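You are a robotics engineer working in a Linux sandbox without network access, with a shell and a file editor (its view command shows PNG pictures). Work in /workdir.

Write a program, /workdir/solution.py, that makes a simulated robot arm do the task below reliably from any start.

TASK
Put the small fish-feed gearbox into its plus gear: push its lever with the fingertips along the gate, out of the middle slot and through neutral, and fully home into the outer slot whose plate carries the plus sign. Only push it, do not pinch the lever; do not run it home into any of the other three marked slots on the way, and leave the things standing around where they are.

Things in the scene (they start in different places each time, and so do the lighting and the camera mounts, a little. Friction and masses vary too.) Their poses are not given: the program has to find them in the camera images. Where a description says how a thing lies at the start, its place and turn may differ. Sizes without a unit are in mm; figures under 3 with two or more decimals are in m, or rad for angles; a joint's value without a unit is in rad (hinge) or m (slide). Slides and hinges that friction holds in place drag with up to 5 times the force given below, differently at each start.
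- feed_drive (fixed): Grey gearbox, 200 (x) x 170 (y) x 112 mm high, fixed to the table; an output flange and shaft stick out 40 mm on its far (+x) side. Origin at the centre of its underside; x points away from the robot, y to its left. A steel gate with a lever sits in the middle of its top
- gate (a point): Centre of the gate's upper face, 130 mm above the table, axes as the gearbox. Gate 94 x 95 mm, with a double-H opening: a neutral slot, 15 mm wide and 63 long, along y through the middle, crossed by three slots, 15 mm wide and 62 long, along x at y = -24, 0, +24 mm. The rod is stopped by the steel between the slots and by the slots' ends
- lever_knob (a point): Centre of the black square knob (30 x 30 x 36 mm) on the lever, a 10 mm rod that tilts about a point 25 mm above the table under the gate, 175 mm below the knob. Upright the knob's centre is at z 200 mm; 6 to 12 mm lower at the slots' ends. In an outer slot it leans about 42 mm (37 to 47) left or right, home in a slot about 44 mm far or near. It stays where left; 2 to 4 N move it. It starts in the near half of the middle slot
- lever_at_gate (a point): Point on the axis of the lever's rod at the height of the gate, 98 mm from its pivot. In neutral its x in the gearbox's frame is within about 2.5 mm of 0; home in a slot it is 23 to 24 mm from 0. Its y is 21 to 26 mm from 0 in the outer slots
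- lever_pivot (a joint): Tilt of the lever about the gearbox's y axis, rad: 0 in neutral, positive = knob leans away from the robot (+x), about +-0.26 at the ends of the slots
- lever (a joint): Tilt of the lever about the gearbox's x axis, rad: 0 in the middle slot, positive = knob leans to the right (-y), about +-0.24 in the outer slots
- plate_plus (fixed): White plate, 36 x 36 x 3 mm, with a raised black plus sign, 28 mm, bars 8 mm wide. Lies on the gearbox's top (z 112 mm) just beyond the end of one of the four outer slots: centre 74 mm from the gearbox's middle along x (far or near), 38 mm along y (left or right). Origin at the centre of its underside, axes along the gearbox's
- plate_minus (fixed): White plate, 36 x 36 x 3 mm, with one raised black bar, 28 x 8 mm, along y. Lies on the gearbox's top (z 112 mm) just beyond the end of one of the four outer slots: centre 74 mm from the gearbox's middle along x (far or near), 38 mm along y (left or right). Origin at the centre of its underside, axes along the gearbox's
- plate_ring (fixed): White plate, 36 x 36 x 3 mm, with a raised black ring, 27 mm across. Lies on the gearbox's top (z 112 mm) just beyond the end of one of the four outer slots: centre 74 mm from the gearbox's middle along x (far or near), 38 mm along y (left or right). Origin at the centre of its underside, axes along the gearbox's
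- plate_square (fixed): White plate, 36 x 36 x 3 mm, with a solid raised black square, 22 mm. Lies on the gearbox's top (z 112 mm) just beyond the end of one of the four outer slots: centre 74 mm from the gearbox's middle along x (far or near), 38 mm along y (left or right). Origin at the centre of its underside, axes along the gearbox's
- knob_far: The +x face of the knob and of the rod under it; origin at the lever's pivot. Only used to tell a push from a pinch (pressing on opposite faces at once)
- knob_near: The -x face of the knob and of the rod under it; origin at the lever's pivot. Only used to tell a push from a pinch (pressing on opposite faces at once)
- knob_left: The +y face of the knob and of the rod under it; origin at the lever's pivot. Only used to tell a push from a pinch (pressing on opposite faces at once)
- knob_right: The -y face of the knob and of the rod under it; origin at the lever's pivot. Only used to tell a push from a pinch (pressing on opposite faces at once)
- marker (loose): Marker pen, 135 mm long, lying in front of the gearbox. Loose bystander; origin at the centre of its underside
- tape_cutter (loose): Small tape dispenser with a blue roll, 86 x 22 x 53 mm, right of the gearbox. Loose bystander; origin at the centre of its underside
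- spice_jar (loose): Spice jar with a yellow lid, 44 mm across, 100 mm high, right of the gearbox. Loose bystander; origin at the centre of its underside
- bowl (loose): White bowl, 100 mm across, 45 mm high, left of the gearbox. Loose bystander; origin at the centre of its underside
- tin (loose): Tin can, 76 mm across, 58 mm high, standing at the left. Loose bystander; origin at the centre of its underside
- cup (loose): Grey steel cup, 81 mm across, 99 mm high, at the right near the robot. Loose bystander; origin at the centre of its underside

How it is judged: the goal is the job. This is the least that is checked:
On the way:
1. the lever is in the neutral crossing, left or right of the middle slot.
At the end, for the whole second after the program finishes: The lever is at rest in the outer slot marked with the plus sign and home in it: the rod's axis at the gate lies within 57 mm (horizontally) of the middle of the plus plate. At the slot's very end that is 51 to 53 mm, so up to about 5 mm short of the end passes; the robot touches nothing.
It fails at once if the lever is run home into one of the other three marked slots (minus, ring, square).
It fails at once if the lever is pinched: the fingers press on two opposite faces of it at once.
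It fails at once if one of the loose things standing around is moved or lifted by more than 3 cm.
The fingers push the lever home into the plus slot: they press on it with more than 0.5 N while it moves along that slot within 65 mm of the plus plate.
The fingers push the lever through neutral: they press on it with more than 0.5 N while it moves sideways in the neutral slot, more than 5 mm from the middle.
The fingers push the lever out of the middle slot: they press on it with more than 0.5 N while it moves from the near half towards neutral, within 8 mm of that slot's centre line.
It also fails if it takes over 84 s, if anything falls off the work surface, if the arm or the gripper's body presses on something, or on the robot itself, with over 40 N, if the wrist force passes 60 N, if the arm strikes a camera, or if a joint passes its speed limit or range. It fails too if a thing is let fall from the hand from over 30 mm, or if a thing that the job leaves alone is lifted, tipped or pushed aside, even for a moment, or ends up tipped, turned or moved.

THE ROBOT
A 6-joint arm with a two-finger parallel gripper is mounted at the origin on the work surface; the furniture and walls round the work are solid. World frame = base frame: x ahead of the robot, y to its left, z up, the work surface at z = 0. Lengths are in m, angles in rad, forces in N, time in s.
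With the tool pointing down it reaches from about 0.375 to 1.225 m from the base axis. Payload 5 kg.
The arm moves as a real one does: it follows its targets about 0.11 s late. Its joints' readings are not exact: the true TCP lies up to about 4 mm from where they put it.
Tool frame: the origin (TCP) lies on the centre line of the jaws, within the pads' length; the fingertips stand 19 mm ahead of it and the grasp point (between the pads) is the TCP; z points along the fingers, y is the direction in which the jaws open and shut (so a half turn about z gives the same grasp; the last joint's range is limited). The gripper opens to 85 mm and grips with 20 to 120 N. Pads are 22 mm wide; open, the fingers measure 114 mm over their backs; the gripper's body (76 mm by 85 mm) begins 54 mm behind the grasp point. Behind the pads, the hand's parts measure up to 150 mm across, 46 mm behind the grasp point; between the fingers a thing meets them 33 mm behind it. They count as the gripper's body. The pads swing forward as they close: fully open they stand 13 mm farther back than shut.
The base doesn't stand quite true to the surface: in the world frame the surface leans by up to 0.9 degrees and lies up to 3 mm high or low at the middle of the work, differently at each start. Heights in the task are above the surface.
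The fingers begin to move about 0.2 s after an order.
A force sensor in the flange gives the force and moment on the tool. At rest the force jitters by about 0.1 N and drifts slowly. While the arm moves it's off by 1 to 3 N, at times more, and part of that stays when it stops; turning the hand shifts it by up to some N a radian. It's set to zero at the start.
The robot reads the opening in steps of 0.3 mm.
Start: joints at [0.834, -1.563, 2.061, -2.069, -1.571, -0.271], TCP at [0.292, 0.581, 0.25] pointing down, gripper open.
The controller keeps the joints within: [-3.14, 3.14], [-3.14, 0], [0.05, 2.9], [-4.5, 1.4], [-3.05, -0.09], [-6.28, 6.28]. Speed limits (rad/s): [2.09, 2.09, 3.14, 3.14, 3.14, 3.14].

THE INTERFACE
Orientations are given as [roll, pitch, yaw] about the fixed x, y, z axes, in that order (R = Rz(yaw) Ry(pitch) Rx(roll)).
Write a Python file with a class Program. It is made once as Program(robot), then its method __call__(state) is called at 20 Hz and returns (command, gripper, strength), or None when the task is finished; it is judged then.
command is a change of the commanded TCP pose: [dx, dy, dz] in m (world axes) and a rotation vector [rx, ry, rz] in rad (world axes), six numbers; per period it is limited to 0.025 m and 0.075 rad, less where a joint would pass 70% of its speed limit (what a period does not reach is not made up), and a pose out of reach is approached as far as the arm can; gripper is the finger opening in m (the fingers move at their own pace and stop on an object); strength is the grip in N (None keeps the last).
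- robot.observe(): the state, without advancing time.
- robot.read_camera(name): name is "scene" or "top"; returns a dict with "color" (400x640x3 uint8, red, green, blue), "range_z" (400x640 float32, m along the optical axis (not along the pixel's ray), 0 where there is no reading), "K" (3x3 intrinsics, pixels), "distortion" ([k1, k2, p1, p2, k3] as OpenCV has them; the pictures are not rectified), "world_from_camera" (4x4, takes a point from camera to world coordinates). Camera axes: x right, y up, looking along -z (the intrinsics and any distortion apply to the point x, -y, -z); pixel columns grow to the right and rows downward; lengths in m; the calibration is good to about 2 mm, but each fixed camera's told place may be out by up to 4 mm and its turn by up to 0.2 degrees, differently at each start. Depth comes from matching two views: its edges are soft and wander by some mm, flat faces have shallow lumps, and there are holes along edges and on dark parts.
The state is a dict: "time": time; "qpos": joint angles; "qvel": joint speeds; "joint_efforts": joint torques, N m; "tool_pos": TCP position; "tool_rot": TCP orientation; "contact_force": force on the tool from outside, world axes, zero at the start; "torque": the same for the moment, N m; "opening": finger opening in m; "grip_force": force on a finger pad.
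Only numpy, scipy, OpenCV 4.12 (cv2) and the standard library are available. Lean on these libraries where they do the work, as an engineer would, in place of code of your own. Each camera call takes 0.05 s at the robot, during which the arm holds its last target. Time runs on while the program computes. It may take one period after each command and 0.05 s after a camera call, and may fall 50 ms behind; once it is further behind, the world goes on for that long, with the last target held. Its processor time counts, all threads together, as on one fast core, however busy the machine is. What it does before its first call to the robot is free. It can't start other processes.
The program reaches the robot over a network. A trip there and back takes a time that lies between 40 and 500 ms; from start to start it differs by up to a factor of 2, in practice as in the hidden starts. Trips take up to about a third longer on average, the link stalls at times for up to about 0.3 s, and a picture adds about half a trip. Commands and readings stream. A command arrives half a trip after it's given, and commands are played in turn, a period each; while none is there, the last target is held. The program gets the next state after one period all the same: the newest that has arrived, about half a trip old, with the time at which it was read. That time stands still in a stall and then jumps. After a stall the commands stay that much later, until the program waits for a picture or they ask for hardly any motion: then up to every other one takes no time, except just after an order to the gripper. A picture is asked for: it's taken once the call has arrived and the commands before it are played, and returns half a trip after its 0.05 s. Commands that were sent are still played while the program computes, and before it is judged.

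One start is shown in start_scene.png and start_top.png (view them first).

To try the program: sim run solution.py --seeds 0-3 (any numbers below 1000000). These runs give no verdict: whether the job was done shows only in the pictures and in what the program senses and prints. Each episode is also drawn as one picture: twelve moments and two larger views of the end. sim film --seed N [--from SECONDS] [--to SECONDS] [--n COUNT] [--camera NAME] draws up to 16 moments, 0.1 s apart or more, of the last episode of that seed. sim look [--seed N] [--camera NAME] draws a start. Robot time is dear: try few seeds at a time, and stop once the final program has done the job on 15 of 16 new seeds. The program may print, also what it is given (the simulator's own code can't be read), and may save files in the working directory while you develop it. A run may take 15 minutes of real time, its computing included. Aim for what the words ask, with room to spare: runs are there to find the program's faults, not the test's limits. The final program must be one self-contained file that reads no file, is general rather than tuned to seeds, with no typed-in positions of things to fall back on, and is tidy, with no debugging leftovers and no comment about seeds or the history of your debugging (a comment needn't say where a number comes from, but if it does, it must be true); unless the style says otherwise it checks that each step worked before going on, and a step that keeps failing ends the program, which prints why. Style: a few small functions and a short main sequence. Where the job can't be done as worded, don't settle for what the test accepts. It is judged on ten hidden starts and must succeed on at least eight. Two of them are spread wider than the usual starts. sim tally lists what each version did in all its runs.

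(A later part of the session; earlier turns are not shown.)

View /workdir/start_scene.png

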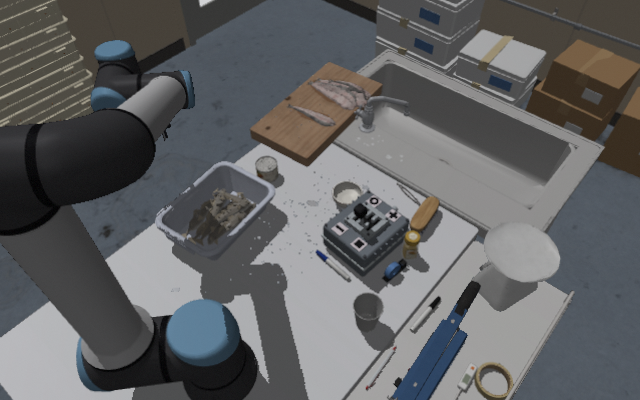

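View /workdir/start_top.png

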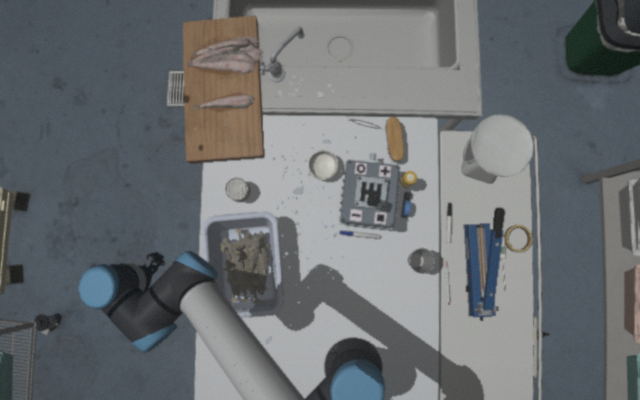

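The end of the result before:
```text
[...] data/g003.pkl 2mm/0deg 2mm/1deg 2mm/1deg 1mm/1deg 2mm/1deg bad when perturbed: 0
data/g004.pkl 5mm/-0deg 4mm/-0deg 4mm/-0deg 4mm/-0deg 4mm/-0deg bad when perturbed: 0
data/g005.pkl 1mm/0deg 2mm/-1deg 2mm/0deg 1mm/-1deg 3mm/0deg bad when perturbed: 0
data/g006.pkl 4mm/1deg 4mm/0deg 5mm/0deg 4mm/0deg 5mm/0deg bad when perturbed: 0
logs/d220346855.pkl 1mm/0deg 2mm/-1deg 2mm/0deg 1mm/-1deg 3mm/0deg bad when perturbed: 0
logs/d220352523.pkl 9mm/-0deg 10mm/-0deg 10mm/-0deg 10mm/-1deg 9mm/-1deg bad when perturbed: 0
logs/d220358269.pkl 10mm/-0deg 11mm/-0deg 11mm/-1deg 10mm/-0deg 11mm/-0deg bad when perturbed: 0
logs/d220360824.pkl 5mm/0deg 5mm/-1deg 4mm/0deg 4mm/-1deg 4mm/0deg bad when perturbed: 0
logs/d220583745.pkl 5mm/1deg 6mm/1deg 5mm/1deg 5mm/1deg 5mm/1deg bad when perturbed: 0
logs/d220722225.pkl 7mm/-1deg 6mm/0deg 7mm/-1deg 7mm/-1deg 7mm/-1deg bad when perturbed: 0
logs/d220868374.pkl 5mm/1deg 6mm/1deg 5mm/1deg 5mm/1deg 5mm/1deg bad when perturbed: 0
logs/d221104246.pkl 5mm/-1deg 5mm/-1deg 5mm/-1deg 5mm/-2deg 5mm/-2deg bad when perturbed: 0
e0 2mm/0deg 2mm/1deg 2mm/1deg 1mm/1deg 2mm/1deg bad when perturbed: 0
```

```bash
cd /workdir; f(){ grep -v drawn | sed 's/peaks.*limit)://' | grep -v printed; }; sim run solution.py --seeds 300-307 | tee r1.txt | f; if ! grep -q "Gave up" r1.txt; then sim run solution.py --seeds 308-315 | tee r2.txt | f; fi
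```

```text
seed 300: ran (41.19 s, 0.57 s of it while the program computed)
   {'wrist_N': 20.17, 'joint_speed': 0.41}
    Plus is far right; knob at [-19.2   1.9] mm
    Pushed into neutral: knob at [-0.4  2.3] mm, drag 7.0 N, end felt: False
    Pushed across neutral: knob at [ -0.1 -40.4] mm, drag 6.7 N, end felt: True
    Pushed home: knob at [ 40.  -40.9] mm, drag 7.5 N, end felt: True
    The lever is home in the plus slot.
seed 301: ran (43.32 s, 0.53 s of it while the program computed)
   {'wrist_N': 18.57, 'joint_speed': 0.52}
    Plus is far left; knob at [-27.5  -0.3] mm
    Pushed into neutral: knob at [-0.1 -0.7] mm, drag 8.1 N, end felt: False
    Pushed across neutral: knob at [-0.7 43.7] mm, drag 3.2 N, end felt: True
    Pushed home: knob at [39.6 43.8] mm, drag 7.4 N, end felt: True
    The lever is home in the plus slot.
seed 302: ran (42.24 s, 0.56 s of it while the program computed)
   {'wrist_N': 20.19, 'joint_speed': 0.39}
    Plus is far left; knob at [-32.1   1.8] mm
    Pushed into neutral: knob at [0.5 1.7] mm, drag 7.8 N, end felt: False
    Pushed across neutral: knob at [-0.7 43.2] mm, drag 4.0 N, end felt: True
    Pushed home: knob at [38.3 42.7] mm, drag 8.0 N, end felt: True
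    The lever is home in the plus slot.
seed 303: ran (44.7 s, 0.53 s of it while the program computed)
   {'wrist_N': 18.77, 'joint_speed': 0.41}
    Plus is far left; knob at [-32.3   1.6] mm
    Pushed into neutral: knob at [-0.4  0.4] mm, drag 4.1 N, end felt: False
    Pushed across neutral: knob at [-0.8 41.7] mm, drag 5.6 N, end felt: True
    Pushed home: knob at [40.9 41.3] mm, drag 3.5 N, end felt: True
    The lever is home in the plus slot.
seed 304: ran (41.82 s, 0.71 s of it while the program computed)
   {'wrist_N': 19.91, 'joint_speed': 0.42}
    Plus is near left; knob at [-20.3   0.5] mm
    Pushed into neutral: knob at [0.2 0.5] mm, drag 5.4 N, end felt: False
    Pushed across neutral: knob at [ 0.3 42.6] mm, drag 6.9 N, end felt: True
    Pushed home: knob at [-39.3  42.3] mm, drag 5.3 N, end felt: True
    The lever is home in the plus slot.
seed 305: ran (44.38 s, 0.64 s of it while the program computed)
   {'wrist_N': 24.18, 'joint_speed': 0.47}
    Plus is near left; knob at [-39.4   0.1] mm
    Pushed into neutral: knob at [-0.5  0.1] mm, drag 8.4 N, end felt: False
    Pushed across neutral: knob at [-0.5 42.1] mm, drag 6.9 N, end felt: True
    Pushed home: knob at [-38.8  41.7] mm, drag 7.1 N, end felt: True
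    The lever is home in the plus slot.
seed 306: ran (43.53 s, 0.5 s of it while the program computed)
   {'wrist_N': 19.72, 'joint_speed': 0.48}
    Plus is far right; knob at [-15.    0.6] mm
    Pushed into neutral: knob at [-2.4 -0.3] mm, drag 7.0 N, end felt: False
    Pushed across neutral: knob at [ -1.6 -41.4] mm, drag 4.6 N, end felt: True
    Pushed home: knob at [ 38.6 -42.3] mm, drag 6.8 N, end felt: True
    The lever is home in the plus slot.
seed 307: ran (42.31 s, 0.6 s of it while the program computed)
   {'wrist_N': 18.53, 'joint_speed': 0.48}
    Plus is far right; knob at [-24.5  -0.3] mm
    Pushed into neutral: knob at [ 0.1 -0.2] mm, drag 7.1 N, end felt: False
    Pushed across neutral: knob at [  0.2 -40.4] mm, drag 7.1 N, end felt: True
    Pushed home: knob at [ 38.5 -40.6] mm, drag 6.6 N, end felt: True
    The lever is home in the plus slot.
8 run
seed 308: ran (44.59 s, 0.35 s of it while the program computed)
   {'wrist_N': 19.9, 'joint_speed': 0.49}
    Plus is far left; knob at [-36.6  -1. ] mm
    Pushed into neutral: knob at [ 0.8 -0.6] mm, drag 7.8 N, end felt: False
    Pushed across neutral: knob at [-0.6 43.1] mm, drag 4.7 N, end felt: True
    Pushed home: knob at [39.7 42.8] mm, drag 6.2 N, end felt: True
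    The lever is home in the plus slot.
seed 309: ran (42.24 s, 0.62 s of it while the program computed)
   {'wrist_N': 19.33, 'joint_speed': 0.5}
    Plus is far right; knob at [-17.6   1.3] mm
    Pushed into neutral: knob at [-0.1  1.1] mm, drag 7.1 N, end felt: False
    Pushed across neutral: knob at [ -0.1 -40.6] mm, drag 6.4 N, end felt: True
    Pushed home: knob at [ 38.6 -40.4] mm, drag 6.8 N, end felt: True
    The lever is home in the plus slot.
seed 310: ran (42.66 s, 0.4 s of it while the program computed)
   {'wrist_N': 22.71, 'joint_speed': 0.48}
    Plus is near right; knob at [-37.6   1.3] mm
    Pushed into neutral: knob at [0.4 1.5] mm, drag 7.5 N, end felt: False
    Pushed across neutral: knob at [  0.6 -39.9] mm, drag 6.7 N, end felt: True
    Pushed home: knob at [-37.6 -40.6] mm, drag 5.7 N, end felt: True
    The lever is home in the plus slot.
seed 311: ran (41.73 s, 0.51 s of it while the program computed)
   {'wrist_N': 21.88, 'joint_speed': 0.47}
    Plus is far left; knob at [-17.1   0.6] mm
    Pushed into neutral: knob at [-1.3  0.2] mm, drag 7.5 N, end felt: False
    Pushed across neutral: knob at [-2. 42.] mm, drag 6.7 N, end felt: True
    Pushed home: knob at [38.8 42.3] mm, drag 7.0 N, end felt: True
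    The lever is home in the plus slot.
seed 312: ran (44.51 s, 0.5 s of it while the program computed)
   {'wrist_N': 20.4, 'joint_speed': 0.37}
    Plus is far left; knob at [-33.5   3. ] mm
    Pushed into neutral: knob at [-0.7  1.8] mm, drag 8.0 N, end felt: False
    Pushed across neutral: knob at [-1.  41.4] mm, drag 6.7 N, end felt: True
    Pushed home: knob at [39.6 41.7] mm, drag 7.1 N, end felt: True
    The lever is home in the plus slot.
seed 313: ran (41.42 s, 0.42 s of it while the program computed)
   {'wrist_N': 20.18, 'joint_speed': 0.43}
    Plus is near right; knob at [-35.3   0.7] mm
    Pushed into neutral: knob at [-0.9  1.2] mm, drag 8.3 N, end felt: False
    Pushed across neutral: knob at [ -0.9 -41.4] mm, drag 6.4 N, end felt: True
    Pushed home: knob at [-37.7 -40.9] mm, drag 6.8 N, end felt: True
    The lever is home in the plus slot.
seed 314: ran (41.29 s, 0.42 s of it while the program computed)
   {'wrist_N': 16.13, 'joint_speed': 0.38}
    Plus is far right; knob at [-21.8   0.5] mm
    Pushed into neutral: knob at [1.  1.1] mm, drag 4.2 N, end felt: False
    Pushed across neutral: knob at [  1.7 -42.4] mm, drag 4.7 N, end felt: True
    Pushed home: knob at [ 41.3 -41.8] mm, drag 3.5 N, end felt: True
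    The lever is home in the plus slot.
seed 315: ran (40.18 s, 0.3 s of it while the program computed)
   {'wrist_N': 21.06, 'joint_speed': 0.45}
    Plus is near right; knob at [-20.3   1.9] mm
    Pushed into neutral: knob at [0.3 1.4] mm, drag 7.3 N, end felt: False
    Pushed across neutral: knob at [ -0.2 -40.7] mm, drag 5.2 N, end felt: True
    Pushed home: knob at [-37.  -40.9] mm, drag 6.7 N, end felt: True
    The lever is home in the plus slot.
8 run
```

```bash
cd /workdir; python3 - <<'E'
import cv2,numpy as np,re
t=open('r1.txt').read()+open('r2.txt').read(); ims=[]
for s,p in re.findall(r'seed (\d+) drawn, picture: (\S+)',t):
    im=cv2.imread(p)[675:,:600][80:320,190:450]
    im=cv2.resize(im,None,fx=1.8,fy=1.8,interpolation=cv2.INTER_CUBIC); cv2.putText(im,s,(5,25),0,.8,(0,0,255),2); ims.append(im)
cv2.imwrite('a.png',np.vstack([np.hstack(ims[i:i+4]) for i in range(0,16,4)]))
E
sim tally; cat solution.py
```

View /workdir/a.png

```text
version 1, grab.py: 7 runs, on seeds 0-5,102; peak wrist force 0 N, highest fall 0 mm, largest shift of a thing to be left alone 0 mm
version 2, exp.py: 1 runs, on seeds 3; peak wrist force 36 N, highest fall 0 mm, largest shift of a thing to be left alone 0 mm
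version 3, dev.py: 4 runs, on seeds 0-2,5; peak wrist force 20 N, highest fall 0 mm, largest shift of a thing to be left alone 0 mm
version 4, f1.py: 1 runs, on seeds 6; peak wrist force 45 N, highest fall 0 mm, largest shift of a thing to be left alone 0 mm
version 5, f2.py: 1 runs, on seeds 7; peak wrist force 40 N, highest fall 0 mm, largest shift of a thing to be left alone 0 mm
version 6, f1.py: 1 runs, on seeds 6; peak wrist force 35 N, highest fall 0 mm, largest shift of a thing to be left alone 0 mm
version 7, solution.py: 8 runs, on seeds 100-107; peak wrist force 24 N, highest fall 0 mm, largest shift of a thing to be left alone 0 mm
version 8, dev.py: 1 runs, on seeds 101; peak wrist force 17 N, highest fall 0 mm, largest shift of a thing to be left alone 0 mm
version 9, solution.py: 2 runs, on seeds 101-102; peak wrist force 19 N, highest fall 0 mm, largest shift of a thing to be left alone 0 mm
version 10, solution.py: 8 runs, on seeds 200-207; peak wrist force 24 N, highest fall 0 mm, largest shift of a thing to be left alone 0 mm
version 11, solution.py as it stands: 16 runs, on seeds 300-315; peak wrist force 24 N, highest fall 0 mm, largest shift of a thing to be left alone 0 mm
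"""Shift the feed gearbox into its plus gear by pushing the knob with the shut fingertips.

The cameras give the gearbox's pose, the plus plate and the knob's place in the gate. Each of the
three pushes finds the knob by touch, which takes out the camera and arm errors along the push,
and is checked in a new picture before the next one begins. Units: m, rad, N, s.
"""
import itertools

import cv2
import numpy as np
from scipy import ndimage, optimize
from scipy.spatial.transform import Rotation

# The gearbox, in its own frame.
BOX_SIZE = np.array([0.200, 0.170])
BOX_TOP = 0.112
SIGN_HEIGHT = 0.116
PLATES = np.array([[0.074, 0.038], [0.074, -0.038], [-0.074, 0.038], [-0.074, -0.038]])
PIVOT = np.array([0.0, 0.0, 0.025])
LEVER = 0.175
KNOB_HALF = np.array([0.015, 0.015, 0.018])
KNOB_BEVEL = 0.0055
KNOB_AT_STOP = np.array([0.0395, 0.0415])  # x at the end of an outer slot, y at the end of the neutral slot
NEUTRAL_TOLERANCE = 0.0025                 # the neutral slot leaves the knob about 4 mm either way
STOP_TOLERANCE = 0.0045
SLOT_PLAY = 0.010                          # the most the knob can shift across a slot

# The hand and its moves.
PERIOD = 0.05
GRIP = 40.0
TIP_LENGTH = 0.019
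PAD_HALF_WIDTH = 0.011
TIP_DEPTH = 0.007                          # fingertips below the knob's centre
STANDOFF = 0.018                           # gap to the knob when the fingers come down
HOVER_HEIGHT = 0.275
TRAVEL_SPEED = 0.26
LOOK_SWING = 0.8                           # left of the gearbox: keeps the arm and its shadow off the gate
LOOK_RADIUS = 0.62
LOOK_HEIGHT = 0.30

# Pushing.
PUSH_SPEED = 0.012
CREEP_SPEED = 0.003
CREEP_ZONE = 0.004
MAX_LEAD = 0.005                           # command ahead of the reading: bounds the force whatever the delay
TOUCH_ZONE = 0.020                         # the knob gives way within this of its expected place
OVERRUN = 0.008                            # how far past its expected place a slot's end is sought
TOUCH_FORCE = 1.5
MAX_FORCE = 30.0
TRIES = 3
LAST_PUSH_TIME = 66.0


class Failure(Exception):
    """A step that could not be done."""


# ---------------------------------------------------------------- seeing

def transform(frame, points):
    return points @ frame[:3, :3].T + frame[:3, 3]


def make_frame(rotation, origin):
    frame = np.eye(4)
    frame[:3, :3], frame[:3, 3] = rotation.as_matrix(), origin
    return frame


class View:
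    """One picture from a camera, with its depth as points in the world."""

    def __init__(self, shot):
        self.pose = shot["world_from_camera"]
        self.lens = shot["K"], np.asarray(shot["distortion"], float)
        self.grey = shot["color"].mean(axis=2, dtype=np.float32)
        rows, cols = np.nonzero(shot["range_z"])
        rays = cv2.undistortPoints(np.column_stack([cols, rows]).astype(np.float32)[:, None], *self.lens)[:, 0]
        rays = np.column_stack([rays[:, 0], -rays[:, 1], -np.ones(len(rays))])
        self.cloud = transform(self.pose, rays * shot["range_z"][rows, cols, None])

    def project(self, frame, points):
        local = transform(np.linalg.inv(self.pose) @ frame, points.reshape(-1, 3)) * [1, -1, -1]
        pixels, _ = cv2.projectPoints(local, np.zeros(3), np.zeros(3), *self.lens)
        return pixels.reshape(points.shape[:-1] + (2,))

    def brightness(self, pixels):
        return ndimage.map_coordinates(self.grey, [pixels[..., 1], pixels[..., 0]], order=1)


def rough_gearbox(cloud, cell=0.005):
    """Centre and yaw of the patch at the gearbox's height that is nearest to it in area."""
    points = cloud[abs(cloud[:, 2] - BOX_TOP - 0.008) < 0.025, :2]
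    corner = points.min(axis=0) - 2 * cell
    cells = np.round((points - corner) / cell).astype(int)
    grid = np.zeros(cells.max(axis=0) + 3, bool)
    grid[tuple(cells.T)] = True
    grid = ndimage.binary_fill_holes(ndimage.binary_closing(grid))
    disc = cv2.getStructuringElement(cv2.MORPH_ELLIPSE, (13, 13))
    labels, count = ndimage.label(ndimage.binary_opening(grid, disc))
    if count == 0:
        raise Failure("the gearbox is not in sight")
    patches = [corner + cell * np.argwhere(labels == i + 1) for i in range(count)]
    centre = min(patches, key=lambda patch: abs(len(patch) * cell ** 2 - BOX_SIZE.prod())).mean(axis=0)
    yaws = np.radians(np.arange(-60, 61))
    turned = np.outer(np.exp(-1j * yaws), (corner + cell * np.argwhere(grid) - centre) @ [1, 1j])
    covered = ((abs(turned.real) < BOX_SIZE[0] / 2) & (abs(turned.imag) < BOX_SIZE[1] / 2)).sum(axis=1)
    return centre, yaws[ndimage.gaussian_filter1d(covered.astype(float), 4).argmax()]


def frame_on_table(cloud, centre, yaw):
    """A frame that stands on the plane of the table around the given place."""
    near = cloud[(np.linalg.norm(cloud[:, :2] - centre, axis=1) < 0.3) & (abs(cloud[:, 2]) < 0.025)]
    for band in (0.010, 0.006, 0.005, 0.005):
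        terms = np.column_stack([near[:, :2] - centre, np.ones(len(near))])
        plane = np.linalg.lstsq(terms, near[:, 2], rcond=None)[0]
        near = near[abs(terms @ plane - near[:, 2]) < band]
    return make_frame(Rotation.from_euler("zxy", [yaw, plane[1], -plane[0]]), [*centre, plane[2]])


def sign_templates():
    """The plus, minus, ring and square plates at 1 mm a pixel, blurred as the cameras show them."""
    x, y = abs(np.mgrid[-21:21.1:0.25, -21:21.1:0.25])
    bar, extent = (x < 4) & (y < 14), np.maximum(x, y)
    signs = bar | bar.T, bar, abs(np.hypot(x, y) - 10.5) < 3, extent < 11
    plates = [np.where(extent < 18, 1.0 - sign, 0.45).astype(np.float32) for sign in signs]
    return [cv2.GaussianBlur(plate, (0, 0), 8)[::4, ::4].copy() for plate in plates]


def match_plates(view, frame, slack=18):
    """For each [plate, sign]: how well it matches, and where in the frame (sought within slack mm)."""
    patch = np.moveaxis(np.mgrid[-21 - slack:22 + slack, -21 - slack:22 + slack], 0, -1) / 1000
    scores, places = np.zeros((4, 4)), np.zeros((4, 4, 2))
    templates = sign_templates()
    for i, plate in enumerate(PLATES):
        points = np.dstack([plate + patch, np.full(patch.shape[:2], SIGN_HEIGHT)])
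        image = view.brightness(view.project(frame, points))
        for j, template in enumerate(templates):
            match = cv2.matchTemplate(image, template, cv2.TM_CCOEFF_NORMED)
            peak = ndimage.center_of_mass(np.maximum(match - match.max() + 0.05, 0))
            scores[i, j], places[i, j] = match.max(), plate + (np.array(peak) - slack) / 1000
    return scores, places


def fit_gearbox(view, centre, yaw):
    """The gearbox's frame as this camera sees it, fitted to the plates, and the plates' scores."""
    frame = frame_on_table(view.cloud, centre, yaw)
    for _ in range(2):
        scores, places = match_plates(view, frame)
        signs = optimize.linear_sum_assignment(scores, maximize=True)
        clear = scores[signs] > max(0.65, scores[signs].max() - 0.15)
        if clear.sum() < 2:
            raise Failure("the gearbox's plates cannot be made out")
        model, seen = PLATES[clear] @ [1, 1j], places[signs][clear] @ [1, 1j]
        turn = np.angle(np.vdot(model - model.mean(), seen - seen.mean()))
        shift = seen.mean() - np.exp(1j * turn) * model.mean()
        frame = frame @ make_frame(Rotation.from_euler("z", turn), [shift.real, shift.imag, 0.0])
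    return frame, scores


def find_plus(scores):
    """The plate that carries the plus in the best way of dealing the four signs to the four plates."""
    merit = np.zeros(4)
    for plates in itertools.permutations(range(4)):
        merit[plates[0]] = max(merit[plates[0]], scores[plates, range(4)].sum())
    if np.diff(np.sort(merit))[-1] < 0.1:
        raise Failure("the plus sign cannot be told from the others")
    return merit.argmax()


def survey(top, scene):
    """The gearbox's frame (both cameras' mean, and the scene camera's own) and the plus plate's corner."""
    centre, yaw = rough_gearbox(top.cloud)
    frames, scores = zip(*(fit_gearbox(view, centre, yaw) for view in (top, scene)))
    plus = find_plus(sum(scores) / 2)
    frames = np.array(frames)
    mean = make_frame(Rotation.from_matrix(frames[:, :3, :3]).mean(), frames[:, :3, 3].mean(axis=0))
    return mean, frames[1], np.sign(PLATES[plus])


def knob_likeness(view, frame, knob):
    """How well a knob at (x, y) fits the picture: darker inside its outline than outside, and even within."""
    side = -np.arcsin(knob[1] / LEVER)
    tilt = Rotation.from_euler("xy", [side, np.arcsin(knob[0] / (LEVER * np.cos(side)))])
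    octants = np.array(list(itertools.product((-1, 1), repeat=3)))
    corners = np.vstack([octants * (KNOB_HALF - KNOB_BEVEL * (1 - axis)) for axis in np.eye(3)])
    pixels = view.project(frame, PIVOT + tilt.apply(corners + [0, 0, LEVER]))
    hull = cv2.convexHull(pixels.astype(np.float32))[:, 0]
    edges = np.roll(hull, -1, axis=0) - hull
    lengths = np.linalg.norm(edges, axis=1)
    outward = 0.8 * edges[:, ::-1] * [1, -1] / lengths[:, None]
    samples = hull + np.linspace(0.1, 0.9, 5)[:, None, None] * edges
    step = view.brightness(samples + outward) - view.brightness(samples - outward)
    contrast = np.average((np.sign(step) * np.sqrt(abs(step))).mean(axis=0), weights=lengths)
    middle = hull.mean(axis=0)
    within = view.brightness(middle + np.multiply.outer([0.2, 0.4, 0.6], samples - middle))
    return contrast - 0.5 * np.sqrt(within.std())


def knob_height(knob):
    return PIVOT[2] + np.sqrt(LEVER ** 2 - knob @ knob)


def rough_knob(view, frame):
    """Where the line of sight to the points above the gate meets the knob's arc; None without any."""
    to_box = np.linalg.inv(frame)
    points, eye = transform(to_box, view.cloud), (to_box @ view.pose)[:3, 3]
    points = points[(abs(points - PIVOT - [0, 0, LEVER]) < [0.09, 0.09, 0.035]).all(axis=1)]
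    if len(points) < 10:
        return None
    ray, knob = np.median(points, axis=0) - eye, np.zeros(2)
    for _ in range(3):
        knob = np.clip((eye + ray * (knob_height(knob) - eye[2]) / ray[2])[:2], -0.045, 0.045)
    return knob


def find_knob(view, frame):
    """The knob's (x, y) in the gearbox, from depth and then from its outline; None if it is unclear."""
    rough = rough_knob(view, frame)
    if rough is None:
        return None
    places = rough + np.mgrid[-15:16:3, -15:16:3].reshape(2, -1).T / 1000
    best = max(places, key=lambda place: knob_likeness(view, frame, place))
    simplex = best + np.array([[0.0, 0.0], [0.002, 0.0], [0.0, 0.002]])
    fit = optimize.minimize(lambda knob: -knob_likeness(view, frame, knob), best, method="Nelder-Mead",
                            options={"initial_simplex": simplex, "xatol": 1e-4, "fatol": 0.1})
    return fit.x if -fit.fun > 2.5 else None


# ---------------------------------------------------------------- moving

class Arm:
    """The commanded pose and the newest state. Its moves are generators of one command a period."""

    def __init__(self, state):
        self.state = state
        self.position = np.array(state["tool_pos"])
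        self.yaw = state["tool_rot"][2]

    def step(self, position, yaw):
        command = np.r_[position - self.position, 0.0, 0.0, yaw - self.yaw]
        self.position, self.yaw = position, yaw
        return command

    def glide(self, goal, speed, goal_yaw=None):
        """A straight move that starts and ends smoothly."""
        start, yaw = self.position, self.yaw
        turn = 0.0 if goal_yaw is None else goal_yaw - yaw
        steps = int(max(np.linalg.norm(goal - start) / speed, abs(turn) / 0.75, 0.3) / PERIOD) + 1
        for share in (1 - np.cos(np.linspace(0, np.pi, steps + 1)[1:])) / 2:
            yield self.step(start + share * (goal - start), yaw + share * turn)

    def settle(self):
        for _ in range(int(3.0 / PERIOD)):
            if np.linalg.norm(self.state["tool_pos"] - self.position) < 0.001:
                return
            yield np.zeros(6)
        raise Failure(f"the arm does not reach {self.position.round(3)}")

    def resting_force(self):
        readings = []
        for _ in range(10):
            yield np.zeros(6)
            readings.append(self.state["contact_force"])
        return np.mean(readings[4:], axis=0)


def breakaway(record):
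    """From (travel, force) readings: the travel at which the knob gave way, and the lever's drag."""
    travel, force = ndimage.uniform_filter1d(np.array(record), 3, axis=0).T
    drag = force[travel < TOUCH_ZONE].max()
    if drag < TOUCH_FORCE:
        return min(travel[-1], TOUCH_ZONE), 0.0
    return travel[np.argmax(force > 0.8 * drag)], drag


def stop_force(drag):
    """A force that the lever's drag cannot account for."""
    return 1.25 * drag + 7.0


def stroke(arm, contact, direction, length, to_stop, force_limit):
    """Meet the knob near contact and push it on by length, or to the slot's end that lies about there.

    Returns whether the lever was felt to run against steel, and its drag (0 if it was not felt).
    """
    zero = yield from arm.resting_force()
    commanded, record, idle = (arm.position - contact) @ direction, [], 0
    while idle < 1.2 / PERIOD:
        travel = (arm.state["tool_pos"] - contact) @ direction
        force = (zero - arm.state["contact_force"]) @ direction
        record.append((travel, force))
        start, drag = breakaway(record)
        if force > force_limit or (travel > TOUCH_ZONE and force > stop_force(drag)):
            return True, drag
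        left = start + length - commanded
        speed = PUSH_SPEED if left > CREEP_ZONE else CREEP_SPEED
        advance = max(0.0, min(speed * PERIOD, left + OVERRUN * to_stop, travel + MAX_LEAD - commanded))
        idle = idle + 1 if advance < 1e-5 else 0
        commanded += advance
        yield arm.step(arm.position + advance * direction, arm.yaw)
    return False, drag


def push(arm, box, knob, axis, goal, force_limit):
    """Come down beside the knob, push it to goal along a gearbox axis, and rise again.

    A goal other than neutral is a slot's end. Returns what the stroke felt.
    """
    to_stop = goal != 0
    sign = np.sign(goal if to_stop else -knob[axis])
    direction = sign * box[:3, axis]
    # A knob that leans towards the fingers meets them with its top edge, which moves farther than its centre.
    gearing = 1.0 if to_stop else 1.08
    overhang = max(0.0, -0.08 * sign * knob[axis])
    height = knob_height(knob) - TIP_DEPTH + TIP_LENGTH
    contact = transform(box, np.r_[knob, height]) - (KNOB_HALF[0] + PAD_HALF_WIDTH + overhang) * direction
    beside = contact - STANDOFF * direction
    rise = (HOVER_HEIGHT - height) * box[:3, 2]

    yield from arm.glide(beside + rise, TRAVEL_SPEED, np.arctan2(box[1, axis], box[0, axis]))
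    yield from arm.settle()
    yield from arm.glide(beside, 0.08)
    yield from arm.settle()
    length = gearing * max(0.0, sign * (goal - knob[axis]))
    felt = yield from stroke(arm, contact, direction, length, to_stop, force_limit)
    yield from arm.glide(arm.position - 0.014 * direction, 0.04)
    yield from arm.glide(arm.position + rise, 0.12)
    return felt


# ---------------------------------------------------------------- the job

class Program:
    def __init__(self, robot):
        self.robot = robot
        self.arm = Arm(robot.observe())
        self.force_limits = [MAX_FORCE, MAX_FORCE]  # along x and y; lowered once the drag is known
        self.commands = self.main()

    def __call__(self, state):
        self.arm.state = state
        try:
            command = next(self.commands, None)
        except Failure as failure:
            print(f"Gave up: {failure}.")
            return None
        return None if command is None else (command, 0.0, GRIP)

    def view(self, camera):
        return View(self.robot.read_camera(camera))

    def look_at_knob(self):
        for _ in range(TRIES):
            knob = find_knob(self.view("scene"), self.box_in_scene)
            if knob is not None:
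                return knob
        raise Failure("the knob cannot be made out")

    def stand_clear(self):
        bearing = np.arctan2(self.box[1, 3], self.box[0, 3]) + LOOK_SWING
        place = np.array([LOOK_RADIUS * np.cos(bearing), LOOK_RADIUS * np.sin(bearing), LOOK_HEIGHT])
        yield from self.arm.glide(place, TRAVEL_SPEED, bearing)

    def shift(self, name, axis, goal):
        """Push until the picture shows the knob at goal and, at a slot's end, the fingers have felt it."""
        for _ in range(TRIES):
            if self.arm.state["time"] > LAST_PUSH_TIME:
                raise Failure(f"no time is left to push the lever {name}")
            stopped, drag = yield from push(self.arm, self.box, self.knob, axis, goal, self.force_limits[axis])
            if drag > 0:
                self.force_limits[axis] = min(MAX_FORCE, stop_force(drag))
            yield from self.stand_clear()
            before, self.knob = self.knob, self.look_at_knob()
            print(f"Pushed {name}: knob at {(self.knob * 1000).round(1)} mm, drag {drag:.1f} N, end felt: {stopped}")
            if abs(self.knob - before)[1 - axis] > SLOT_PLAY:
                raise Failure("the knob is seen off the line of the push")
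            if goal == 0 and abs(self.knob[axis]) < NEUTRAL_TOLERANCE:
                return
            if goal != 0 and stopped and np.sign(goal) * (goal - self.knob[axis]) < STOP_TOLERANCE:
                return
        raise Failure(f"the lever does not go {name}")

    def main(self):
        self.box, self.box_in_scene, corner = survey(self.view("top"), self.view("scene"))
        self.knob = self.look_at_knob()
        home = corner * KNOB_AT_STOP
        print(f"Plus is {'far' if corner[0] > 0 else 'near'} {'left' if corner[1] > 0 else 'right'}; "
              f"knob at {(self.knob * 1000).round(1)} mm")
        yield from self.stand_clear()
        yield from self.shift("into neutral", 0, 0.0)
        yield from self.shift("across neutral", 1, home[1])
        yield from self.shift("home", 0, home[0])
        print("The lever is home in the plus slot.")
```

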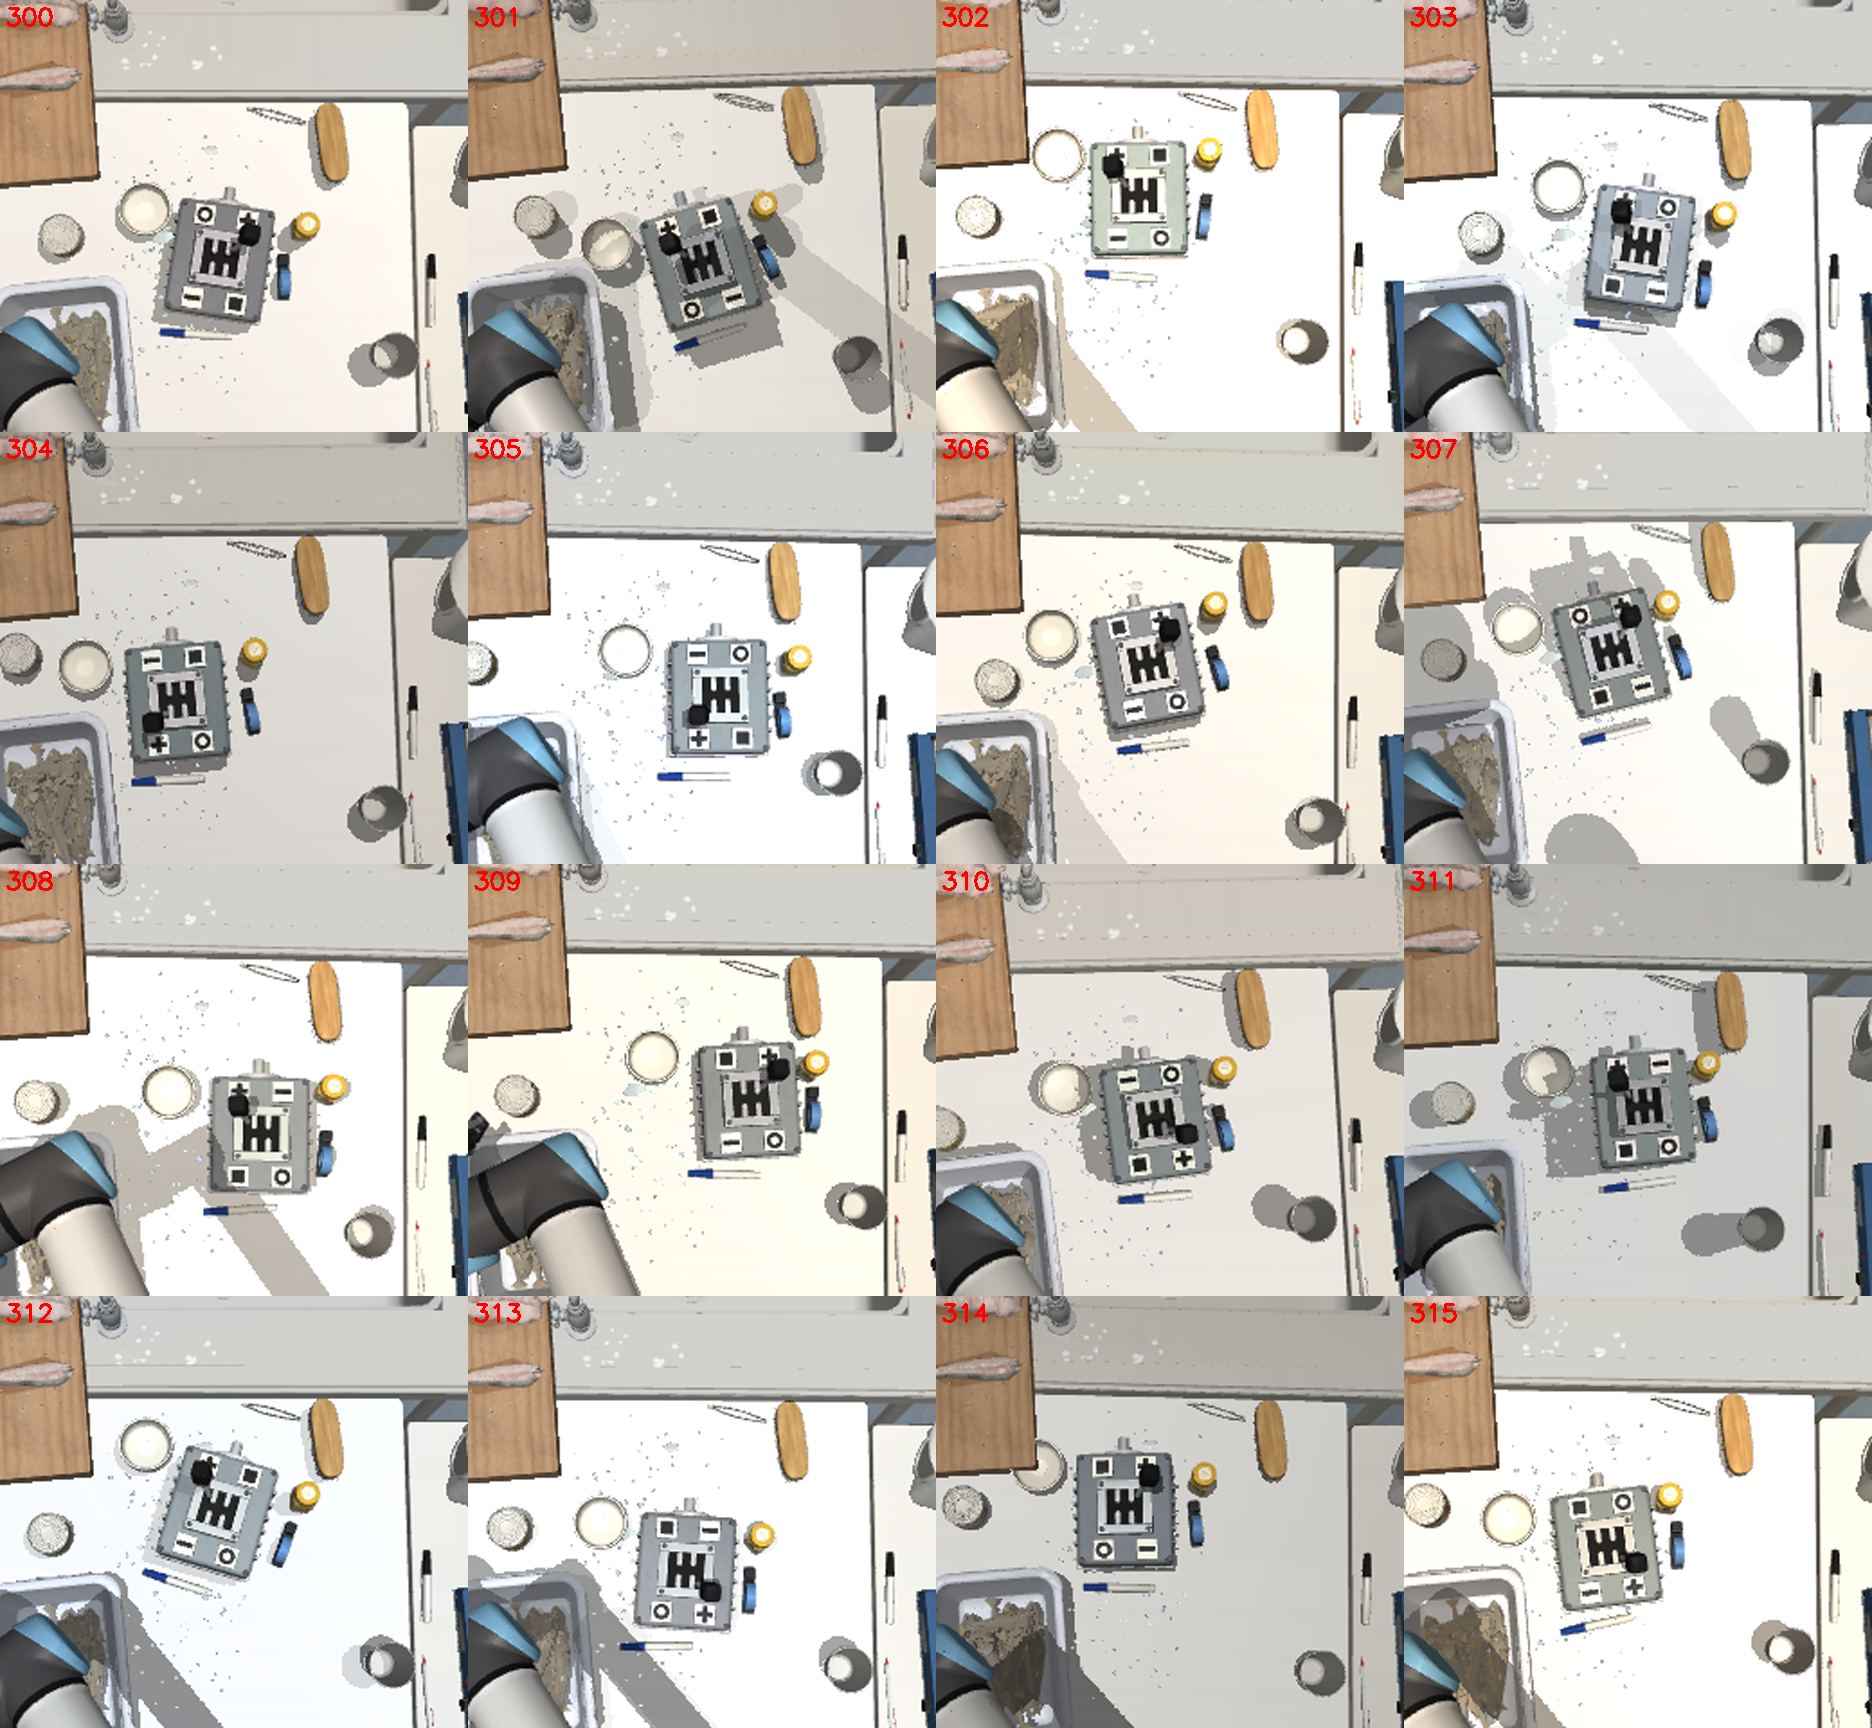

